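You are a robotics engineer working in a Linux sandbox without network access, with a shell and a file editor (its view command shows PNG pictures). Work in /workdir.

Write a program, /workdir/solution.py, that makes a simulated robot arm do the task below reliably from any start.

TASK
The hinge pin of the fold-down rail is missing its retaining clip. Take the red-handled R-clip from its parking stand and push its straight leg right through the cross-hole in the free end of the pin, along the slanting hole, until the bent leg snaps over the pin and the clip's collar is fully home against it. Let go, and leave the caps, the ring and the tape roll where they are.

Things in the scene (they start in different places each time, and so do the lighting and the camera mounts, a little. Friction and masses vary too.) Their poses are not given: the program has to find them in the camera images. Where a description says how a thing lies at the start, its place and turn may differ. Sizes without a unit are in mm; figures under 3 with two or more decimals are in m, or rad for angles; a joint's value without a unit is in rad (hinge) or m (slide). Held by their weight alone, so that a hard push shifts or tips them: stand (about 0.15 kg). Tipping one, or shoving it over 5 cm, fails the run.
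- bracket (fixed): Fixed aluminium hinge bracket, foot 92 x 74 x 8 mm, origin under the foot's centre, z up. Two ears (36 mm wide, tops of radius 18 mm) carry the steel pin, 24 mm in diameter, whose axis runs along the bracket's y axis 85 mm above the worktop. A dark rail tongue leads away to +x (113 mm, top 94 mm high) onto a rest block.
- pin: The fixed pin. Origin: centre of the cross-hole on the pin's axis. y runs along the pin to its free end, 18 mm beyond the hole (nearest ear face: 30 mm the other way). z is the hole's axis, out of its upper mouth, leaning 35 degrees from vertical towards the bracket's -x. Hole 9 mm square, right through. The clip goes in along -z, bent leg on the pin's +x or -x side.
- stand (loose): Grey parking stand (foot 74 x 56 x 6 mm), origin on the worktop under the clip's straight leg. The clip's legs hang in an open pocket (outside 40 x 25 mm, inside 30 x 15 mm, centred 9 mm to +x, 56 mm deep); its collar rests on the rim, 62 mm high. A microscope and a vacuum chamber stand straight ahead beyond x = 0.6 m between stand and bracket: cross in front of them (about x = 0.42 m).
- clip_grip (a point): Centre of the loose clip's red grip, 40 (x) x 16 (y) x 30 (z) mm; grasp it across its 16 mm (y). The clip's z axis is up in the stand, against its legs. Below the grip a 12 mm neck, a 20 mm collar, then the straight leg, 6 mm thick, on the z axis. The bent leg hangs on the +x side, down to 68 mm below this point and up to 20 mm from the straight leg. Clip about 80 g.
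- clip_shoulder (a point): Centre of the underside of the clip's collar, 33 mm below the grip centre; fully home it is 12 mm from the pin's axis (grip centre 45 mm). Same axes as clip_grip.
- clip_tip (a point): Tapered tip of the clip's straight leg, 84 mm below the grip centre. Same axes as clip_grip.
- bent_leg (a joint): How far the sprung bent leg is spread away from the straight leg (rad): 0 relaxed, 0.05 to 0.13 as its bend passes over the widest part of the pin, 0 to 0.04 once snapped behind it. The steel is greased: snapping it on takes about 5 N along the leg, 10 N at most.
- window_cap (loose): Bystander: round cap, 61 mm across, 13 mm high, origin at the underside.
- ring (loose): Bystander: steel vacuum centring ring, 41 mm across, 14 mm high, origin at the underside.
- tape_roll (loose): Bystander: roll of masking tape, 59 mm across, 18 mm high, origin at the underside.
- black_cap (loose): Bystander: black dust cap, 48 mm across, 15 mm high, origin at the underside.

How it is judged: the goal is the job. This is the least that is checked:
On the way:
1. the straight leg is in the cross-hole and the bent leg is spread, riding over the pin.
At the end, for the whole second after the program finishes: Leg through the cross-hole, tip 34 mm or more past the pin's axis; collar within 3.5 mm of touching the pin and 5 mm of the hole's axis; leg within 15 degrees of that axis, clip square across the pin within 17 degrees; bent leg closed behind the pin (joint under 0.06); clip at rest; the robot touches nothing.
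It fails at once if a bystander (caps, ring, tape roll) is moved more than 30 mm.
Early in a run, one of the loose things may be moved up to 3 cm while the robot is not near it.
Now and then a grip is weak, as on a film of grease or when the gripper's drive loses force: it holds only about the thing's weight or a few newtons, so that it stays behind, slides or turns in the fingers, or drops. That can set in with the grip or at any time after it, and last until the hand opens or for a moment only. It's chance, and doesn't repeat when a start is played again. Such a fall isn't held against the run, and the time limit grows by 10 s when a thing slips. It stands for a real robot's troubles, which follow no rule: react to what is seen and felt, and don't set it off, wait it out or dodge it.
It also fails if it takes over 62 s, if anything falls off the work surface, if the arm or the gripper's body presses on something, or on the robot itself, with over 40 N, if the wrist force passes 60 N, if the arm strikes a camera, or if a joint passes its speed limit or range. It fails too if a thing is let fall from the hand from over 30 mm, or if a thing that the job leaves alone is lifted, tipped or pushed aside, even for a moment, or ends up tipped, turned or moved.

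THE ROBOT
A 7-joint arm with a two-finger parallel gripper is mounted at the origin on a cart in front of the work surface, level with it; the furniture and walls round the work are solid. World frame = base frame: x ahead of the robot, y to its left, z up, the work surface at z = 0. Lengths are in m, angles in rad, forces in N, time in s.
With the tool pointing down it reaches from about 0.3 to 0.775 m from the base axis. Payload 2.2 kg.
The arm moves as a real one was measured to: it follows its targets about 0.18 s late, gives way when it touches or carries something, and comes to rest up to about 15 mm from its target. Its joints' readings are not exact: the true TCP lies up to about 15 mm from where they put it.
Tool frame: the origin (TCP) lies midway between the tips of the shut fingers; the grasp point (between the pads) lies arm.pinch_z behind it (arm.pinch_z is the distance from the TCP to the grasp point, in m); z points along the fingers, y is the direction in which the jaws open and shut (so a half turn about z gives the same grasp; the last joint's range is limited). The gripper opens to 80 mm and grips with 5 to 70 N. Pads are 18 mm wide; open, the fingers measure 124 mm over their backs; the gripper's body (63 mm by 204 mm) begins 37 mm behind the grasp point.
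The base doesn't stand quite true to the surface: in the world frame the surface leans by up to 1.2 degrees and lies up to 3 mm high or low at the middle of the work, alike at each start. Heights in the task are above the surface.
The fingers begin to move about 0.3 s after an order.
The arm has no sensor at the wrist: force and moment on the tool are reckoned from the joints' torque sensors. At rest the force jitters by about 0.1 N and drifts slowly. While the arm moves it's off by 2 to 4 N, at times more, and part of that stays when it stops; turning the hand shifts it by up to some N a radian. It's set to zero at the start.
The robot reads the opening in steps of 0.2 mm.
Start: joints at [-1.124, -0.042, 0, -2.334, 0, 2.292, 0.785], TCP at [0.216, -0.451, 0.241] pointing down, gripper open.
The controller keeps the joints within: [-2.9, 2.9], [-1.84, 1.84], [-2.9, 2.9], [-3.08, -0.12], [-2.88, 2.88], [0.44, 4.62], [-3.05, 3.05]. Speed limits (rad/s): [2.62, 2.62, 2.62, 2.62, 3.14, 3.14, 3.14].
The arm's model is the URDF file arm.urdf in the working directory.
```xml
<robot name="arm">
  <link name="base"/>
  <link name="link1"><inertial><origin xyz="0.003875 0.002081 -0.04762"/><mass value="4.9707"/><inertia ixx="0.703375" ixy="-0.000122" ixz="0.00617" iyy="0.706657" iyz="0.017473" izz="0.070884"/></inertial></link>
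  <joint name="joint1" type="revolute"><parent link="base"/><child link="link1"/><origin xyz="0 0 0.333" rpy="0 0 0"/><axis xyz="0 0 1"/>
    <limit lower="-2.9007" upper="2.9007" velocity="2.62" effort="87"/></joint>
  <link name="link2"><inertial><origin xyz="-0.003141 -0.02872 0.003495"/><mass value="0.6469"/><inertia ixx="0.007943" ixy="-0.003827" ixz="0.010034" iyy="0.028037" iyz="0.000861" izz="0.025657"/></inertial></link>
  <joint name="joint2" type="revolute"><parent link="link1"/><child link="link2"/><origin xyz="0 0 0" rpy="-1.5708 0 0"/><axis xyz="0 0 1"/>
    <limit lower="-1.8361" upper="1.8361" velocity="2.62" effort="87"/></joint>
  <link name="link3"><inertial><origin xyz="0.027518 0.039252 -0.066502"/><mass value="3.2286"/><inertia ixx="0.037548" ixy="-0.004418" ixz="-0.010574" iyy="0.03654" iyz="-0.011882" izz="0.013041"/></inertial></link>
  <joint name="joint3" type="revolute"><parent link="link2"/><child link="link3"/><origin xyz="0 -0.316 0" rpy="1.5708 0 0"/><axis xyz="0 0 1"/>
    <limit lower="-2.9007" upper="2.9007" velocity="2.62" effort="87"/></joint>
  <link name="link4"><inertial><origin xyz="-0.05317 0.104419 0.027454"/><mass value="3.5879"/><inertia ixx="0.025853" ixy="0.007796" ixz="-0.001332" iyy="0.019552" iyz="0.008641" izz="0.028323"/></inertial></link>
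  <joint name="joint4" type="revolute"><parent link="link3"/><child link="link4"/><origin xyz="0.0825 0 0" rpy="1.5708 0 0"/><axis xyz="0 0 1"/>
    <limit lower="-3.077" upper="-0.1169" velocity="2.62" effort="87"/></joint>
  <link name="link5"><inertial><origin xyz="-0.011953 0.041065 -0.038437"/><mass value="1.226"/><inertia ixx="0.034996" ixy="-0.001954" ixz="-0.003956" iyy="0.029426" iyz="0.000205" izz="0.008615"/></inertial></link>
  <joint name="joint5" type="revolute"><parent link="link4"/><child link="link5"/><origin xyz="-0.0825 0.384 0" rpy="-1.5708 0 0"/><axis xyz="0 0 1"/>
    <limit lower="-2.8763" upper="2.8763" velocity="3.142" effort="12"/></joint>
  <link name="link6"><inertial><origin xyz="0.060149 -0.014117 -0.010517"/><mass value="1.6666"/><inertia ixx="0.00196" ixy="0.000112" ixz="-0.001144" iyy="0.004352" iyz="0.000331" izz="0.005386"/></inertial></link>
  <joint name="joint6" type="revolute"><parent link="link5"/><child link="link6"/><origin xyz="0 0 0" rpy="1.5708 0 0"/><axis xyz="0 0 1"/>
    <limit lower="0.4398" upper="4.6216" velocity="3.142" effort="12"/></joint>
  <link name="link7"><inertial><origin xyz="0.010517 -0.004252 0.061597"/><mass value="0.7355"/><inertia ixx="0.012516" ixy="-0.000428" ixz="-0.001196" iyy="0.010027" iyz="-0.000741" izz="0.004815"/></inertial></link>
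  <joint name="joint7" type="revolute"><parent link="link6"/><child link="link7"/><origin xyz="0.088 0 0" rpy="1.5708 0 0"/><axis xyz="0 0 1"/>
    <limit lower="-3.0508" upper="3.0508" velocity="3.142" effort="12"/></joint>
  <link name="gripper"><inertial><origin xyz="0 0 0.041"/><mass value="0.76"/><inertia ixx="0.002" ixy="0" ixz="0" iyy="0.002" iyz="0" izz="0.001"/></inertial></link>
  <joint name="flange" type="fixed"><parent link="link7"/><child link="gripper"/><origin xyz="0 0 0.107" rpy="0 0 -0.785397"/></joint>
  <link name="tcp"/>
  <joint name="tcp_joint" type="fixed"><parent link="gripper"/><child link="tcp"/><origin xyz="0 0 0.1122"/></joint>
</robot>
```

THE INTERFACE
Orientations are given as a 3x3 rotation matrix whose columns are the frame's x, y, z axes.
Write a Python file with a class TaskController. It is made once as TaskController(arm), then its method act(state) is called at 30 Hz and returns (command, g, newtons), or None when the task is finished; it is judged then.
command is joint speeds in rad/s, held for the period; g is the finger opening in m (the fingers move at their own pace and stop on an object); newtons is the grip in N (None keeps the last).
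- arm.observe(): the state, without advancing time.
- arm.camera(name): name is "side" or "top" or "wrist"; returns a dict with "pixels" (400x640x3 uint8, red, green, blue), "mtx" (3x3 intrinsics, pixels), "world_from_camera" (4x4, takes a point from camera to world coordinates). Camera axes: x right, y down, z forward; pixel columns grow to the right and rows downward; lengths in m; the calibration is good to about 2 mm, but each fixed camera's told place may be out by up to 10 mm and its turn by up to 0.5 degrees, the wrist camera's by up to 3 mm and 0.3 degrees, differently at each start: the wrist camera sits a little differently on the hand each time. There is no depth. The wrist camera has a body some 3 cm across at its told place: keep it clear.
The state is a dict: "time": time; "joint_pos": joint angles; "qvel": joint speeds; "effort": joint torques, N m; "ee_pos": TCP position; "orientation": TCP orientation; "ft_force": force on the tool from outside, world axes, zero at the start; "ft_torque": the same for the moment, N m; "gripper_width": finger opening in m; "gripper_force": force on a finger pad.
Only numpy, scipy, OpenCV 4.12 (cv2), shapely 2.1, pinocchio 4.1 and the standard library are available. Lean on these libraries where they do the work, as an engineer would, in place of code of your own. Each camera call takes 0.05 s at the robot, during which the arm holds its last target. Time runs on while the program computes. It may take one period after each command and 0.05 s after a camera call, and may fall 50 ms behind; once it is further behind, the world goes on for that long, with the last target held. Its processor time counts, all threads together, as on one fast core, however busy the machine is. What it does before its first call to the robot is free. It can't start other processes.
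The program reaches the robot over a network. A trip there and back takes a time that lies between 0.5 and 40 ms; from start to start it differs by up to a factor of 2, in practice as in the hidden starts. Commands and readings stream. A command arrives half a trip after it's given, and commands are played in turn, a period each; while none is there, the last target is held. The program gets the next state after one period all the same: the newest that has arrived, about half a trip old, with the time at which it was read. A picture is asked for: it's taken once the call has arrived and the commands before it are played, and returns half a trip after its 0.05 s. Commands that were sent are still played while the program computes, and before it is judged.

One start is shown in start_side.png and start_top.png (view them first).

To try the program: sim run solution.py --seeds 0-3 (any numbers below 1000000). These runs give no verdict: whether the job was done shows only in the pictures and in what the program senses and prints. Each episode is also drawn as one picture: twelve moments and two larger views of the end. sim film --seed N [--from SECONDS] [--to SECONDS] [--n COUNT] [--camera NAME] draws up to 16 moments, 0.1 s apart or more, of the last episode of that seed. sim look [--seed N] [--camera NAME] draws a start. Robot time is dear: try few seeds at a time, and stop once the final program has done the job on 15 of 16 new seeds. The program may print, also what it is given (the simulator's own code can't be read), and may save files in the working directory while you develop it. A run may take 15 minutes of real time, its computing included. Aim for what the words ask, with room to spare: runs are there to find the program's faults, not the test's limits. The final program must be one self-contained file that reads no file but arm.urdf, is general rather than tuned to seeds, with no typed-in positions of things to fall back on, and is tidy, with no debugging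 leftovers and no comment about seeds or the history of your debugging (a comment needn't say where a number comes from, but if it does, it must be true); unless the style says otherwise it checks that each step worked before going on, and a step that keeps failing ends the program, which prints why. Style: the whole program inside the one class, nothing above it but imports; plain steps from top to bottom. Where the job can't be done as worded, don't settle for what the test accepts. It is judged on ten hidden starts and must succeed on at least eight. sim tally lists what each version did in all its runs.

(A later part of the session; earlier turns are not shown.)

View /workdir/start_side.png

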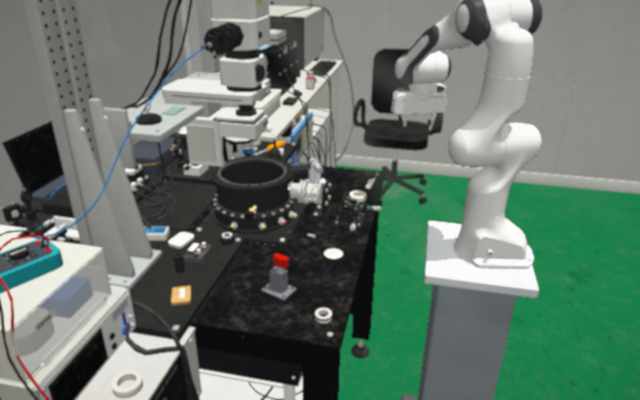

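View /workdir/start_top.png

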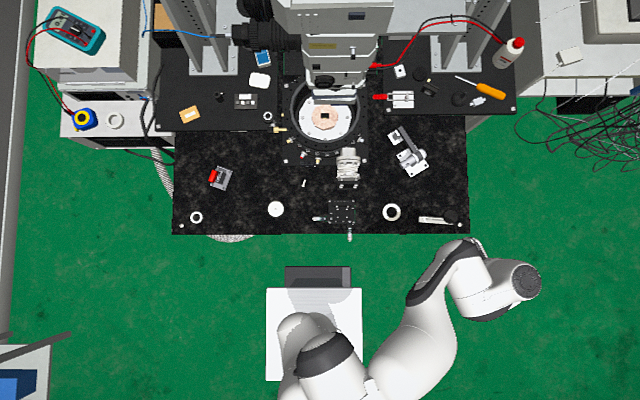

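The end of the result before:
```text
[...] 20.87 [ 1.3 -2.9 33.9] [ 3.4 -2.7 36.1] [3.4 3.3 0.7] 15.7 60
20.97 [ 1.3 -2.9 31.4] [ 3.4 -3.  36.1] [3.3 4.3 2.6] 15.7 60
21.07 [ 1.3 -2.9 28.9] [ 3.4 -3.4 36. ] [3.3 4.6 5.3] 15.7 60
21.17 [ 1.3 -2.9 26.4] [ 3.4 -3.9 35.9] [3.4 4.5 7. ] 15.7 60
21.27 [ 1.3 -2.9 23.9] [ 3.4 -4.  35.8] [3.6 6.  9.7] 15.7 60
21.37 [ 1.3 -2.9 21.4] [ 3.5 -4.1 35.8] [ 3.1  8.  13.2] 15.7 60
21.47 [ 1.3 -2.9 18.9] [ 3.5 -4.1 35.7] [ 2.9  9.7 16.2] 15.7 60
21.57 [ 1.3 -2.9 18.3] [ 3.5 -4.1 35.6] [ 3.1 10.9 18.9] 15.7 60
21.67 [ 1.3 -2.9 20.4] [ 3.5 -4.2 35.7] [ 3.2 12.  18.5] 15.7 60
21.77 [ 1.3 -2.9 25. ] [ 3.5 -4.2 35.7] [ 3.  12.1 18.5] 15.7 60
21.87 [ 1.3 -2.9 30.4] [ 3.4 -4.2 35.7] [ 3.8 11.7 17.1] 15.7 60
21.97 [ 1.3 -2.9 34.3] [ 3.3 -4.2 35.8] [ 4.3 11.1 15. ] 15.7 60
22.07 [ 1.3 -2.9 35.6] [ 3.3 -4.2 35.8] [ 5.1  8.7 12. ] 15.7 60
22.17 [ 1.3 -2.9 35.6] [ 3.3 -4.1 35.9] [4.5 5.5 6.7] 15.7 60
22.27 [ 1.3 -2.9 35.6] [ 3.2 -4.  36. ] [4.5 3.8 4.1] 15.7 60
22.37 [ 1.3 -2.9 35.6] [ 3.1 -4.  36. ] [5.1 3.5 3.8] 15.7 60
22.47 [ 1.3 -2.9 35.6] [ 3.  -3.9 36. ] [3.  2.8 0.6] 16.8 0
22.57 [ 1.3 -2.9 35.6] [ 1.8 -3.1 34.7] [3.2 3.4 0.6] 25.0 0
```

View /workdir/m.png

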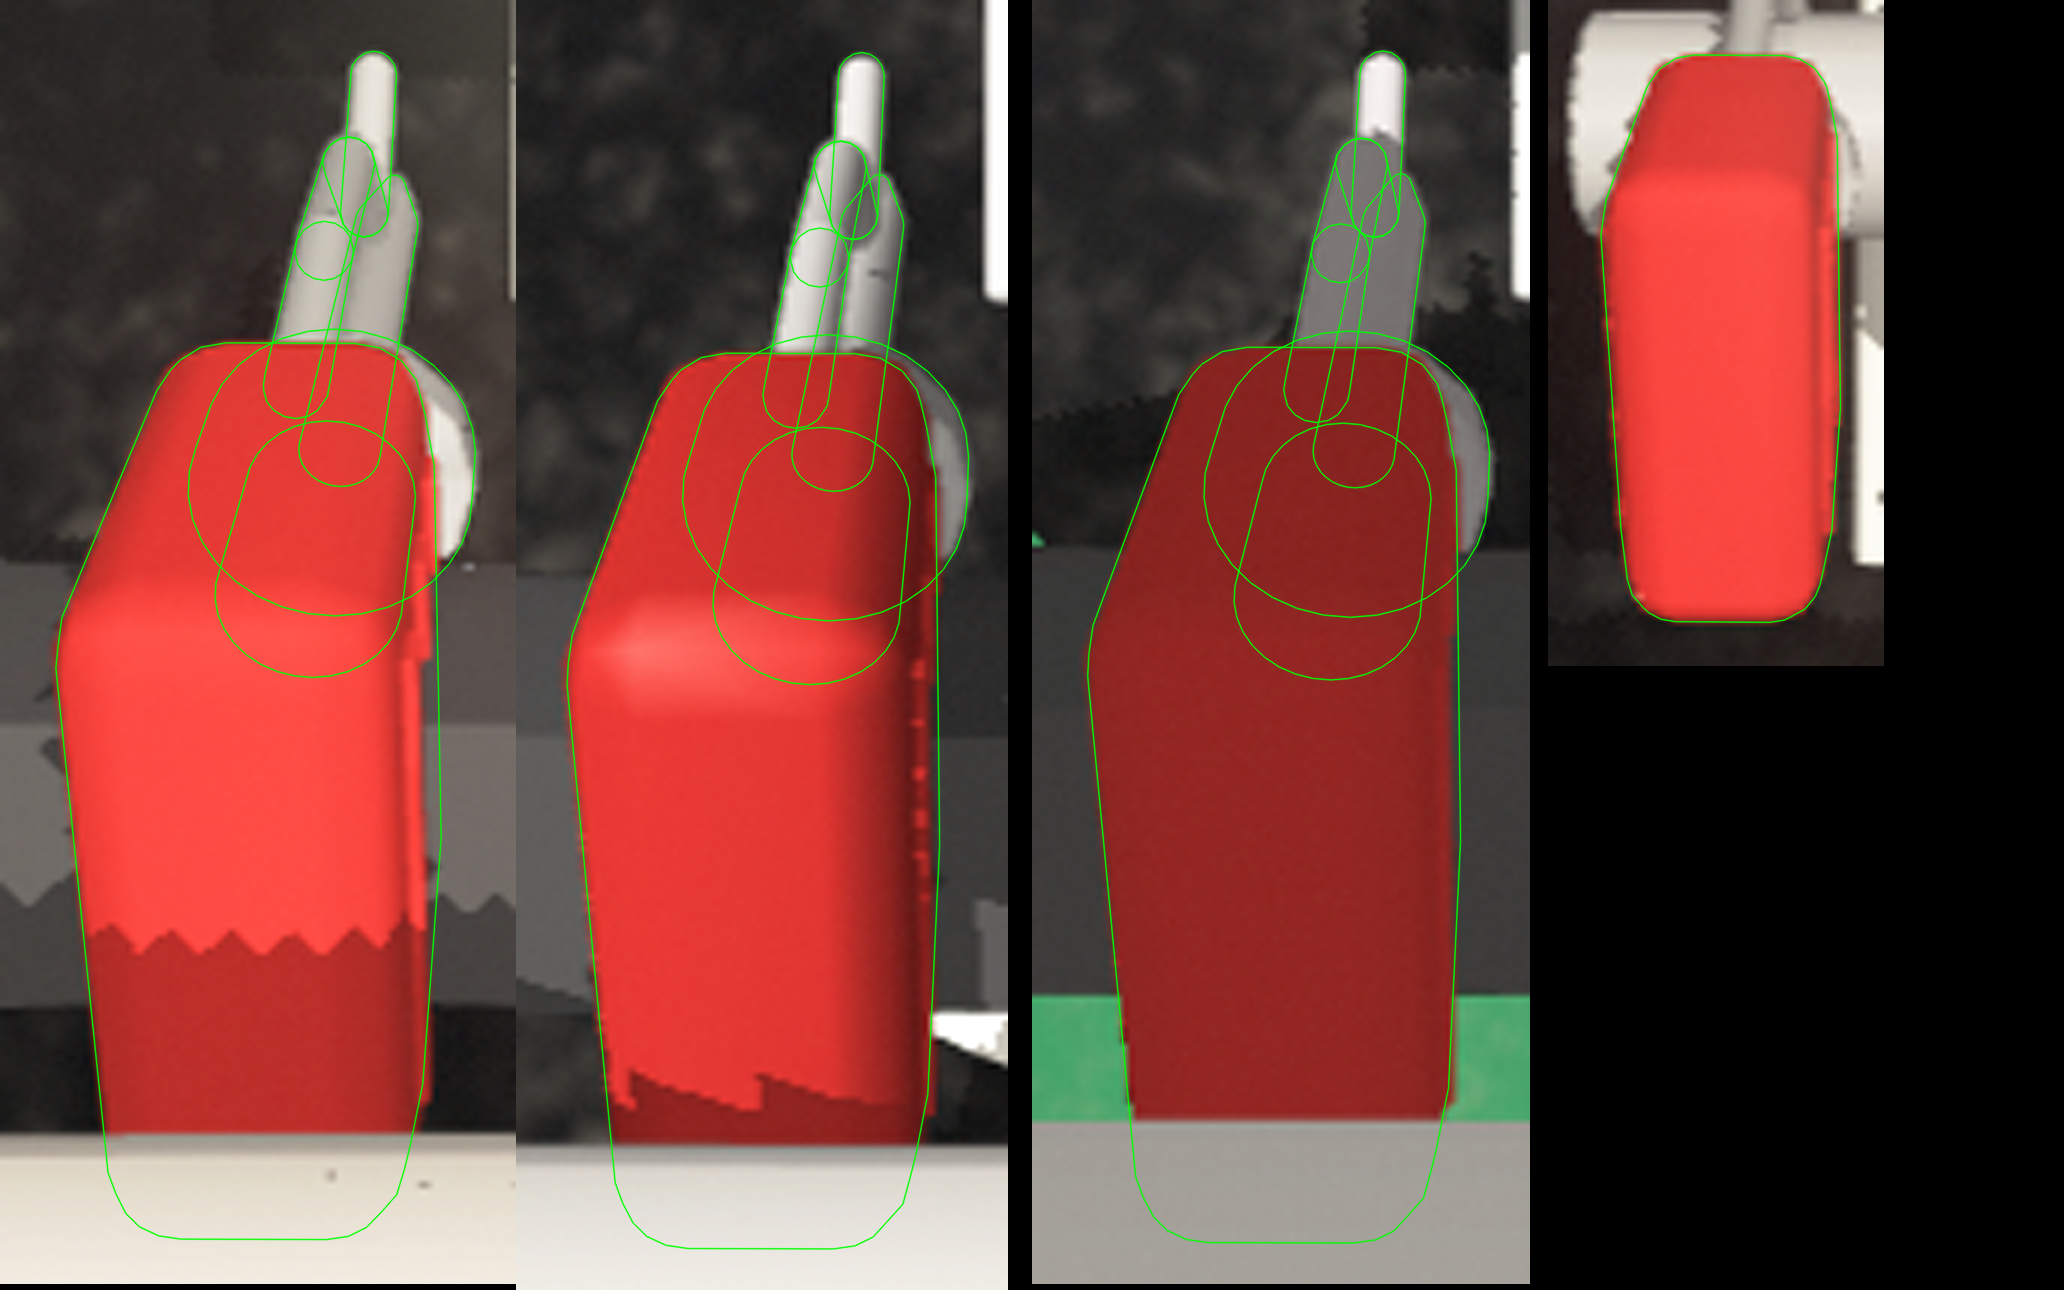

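```bash
cd /workdir; python3 - <<'E'
import pickle,numpy as np
for f in ('r1785845','r1785831','r1785810'):
    log,_,_=pickle.load(open(f'd/{f}.pkl','rb'));V=np.array([s['qvel'] for s,_ in log])/[2.62,2.62,2.62,2.62,3.14,3.14,3.14];t=np.array([s['time'] for s,_ in log]);R=np.diff([r for _,r in log],axis=0)*30
    Q=np.array([s['joint_pos'] for s,_ in log])
    print(abs(V).max(0).round(2),t[abs(V).argmax(0)].round(1),abs(R).max(0).round(2));print(Q.min(0).round(2),Q.max(0).round(2),Q[-1].round(2))
E
```

```text
[0.82 0.27 0.79 0.34 0.28 0.15 0.62] [ 5.6 14.2 13.  13.   5.5  4.4 13.6] [2.8  0.76 2.8  0.79 0.9  0.46 2.01]
[-1.74 -0.64  0.   -2.74 -0.    2.2  -1.4 ] [-0.64  0.37  2.21 -2.17  0.84  2.57  0.95] [-0.85  0.27  0.14 -2.18  0.77  2.33 -1.35]
[0.8  0.24 0.78 0.48 0.37 0.22 0.63] [ 5.  13.2  5.   5.   1.4  5.  14.2] [2.57 0.76 2.59 1.08 1.15 0.6  1.98]
[-1.74 -0.82  0.   -2.79 -0.    2.13 -1.22] [-0.65  0.37  2.21 -1.89  1.15  2.77  1.29] [-0.8   0.22  0.12 -2.29  1.04  2.64 -1.12]
[0.45 0.22 0.56 0.21 0.24 0.14 0.62] [13.2 14.2 13.2 13.4  1.4 13.6 14. ] [1.21 0.57 1.51 0.58 0.75 0.46 1.98]
[-1.49 -0.62 -0.   -2.75 -0.    2.19 -1.45] [-0.64  0.25  2.14 -2.27  1.01  2.64  1.29] [-0.89  0.13  0.06 -2.38  0.88  2.41 -1.36]
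```

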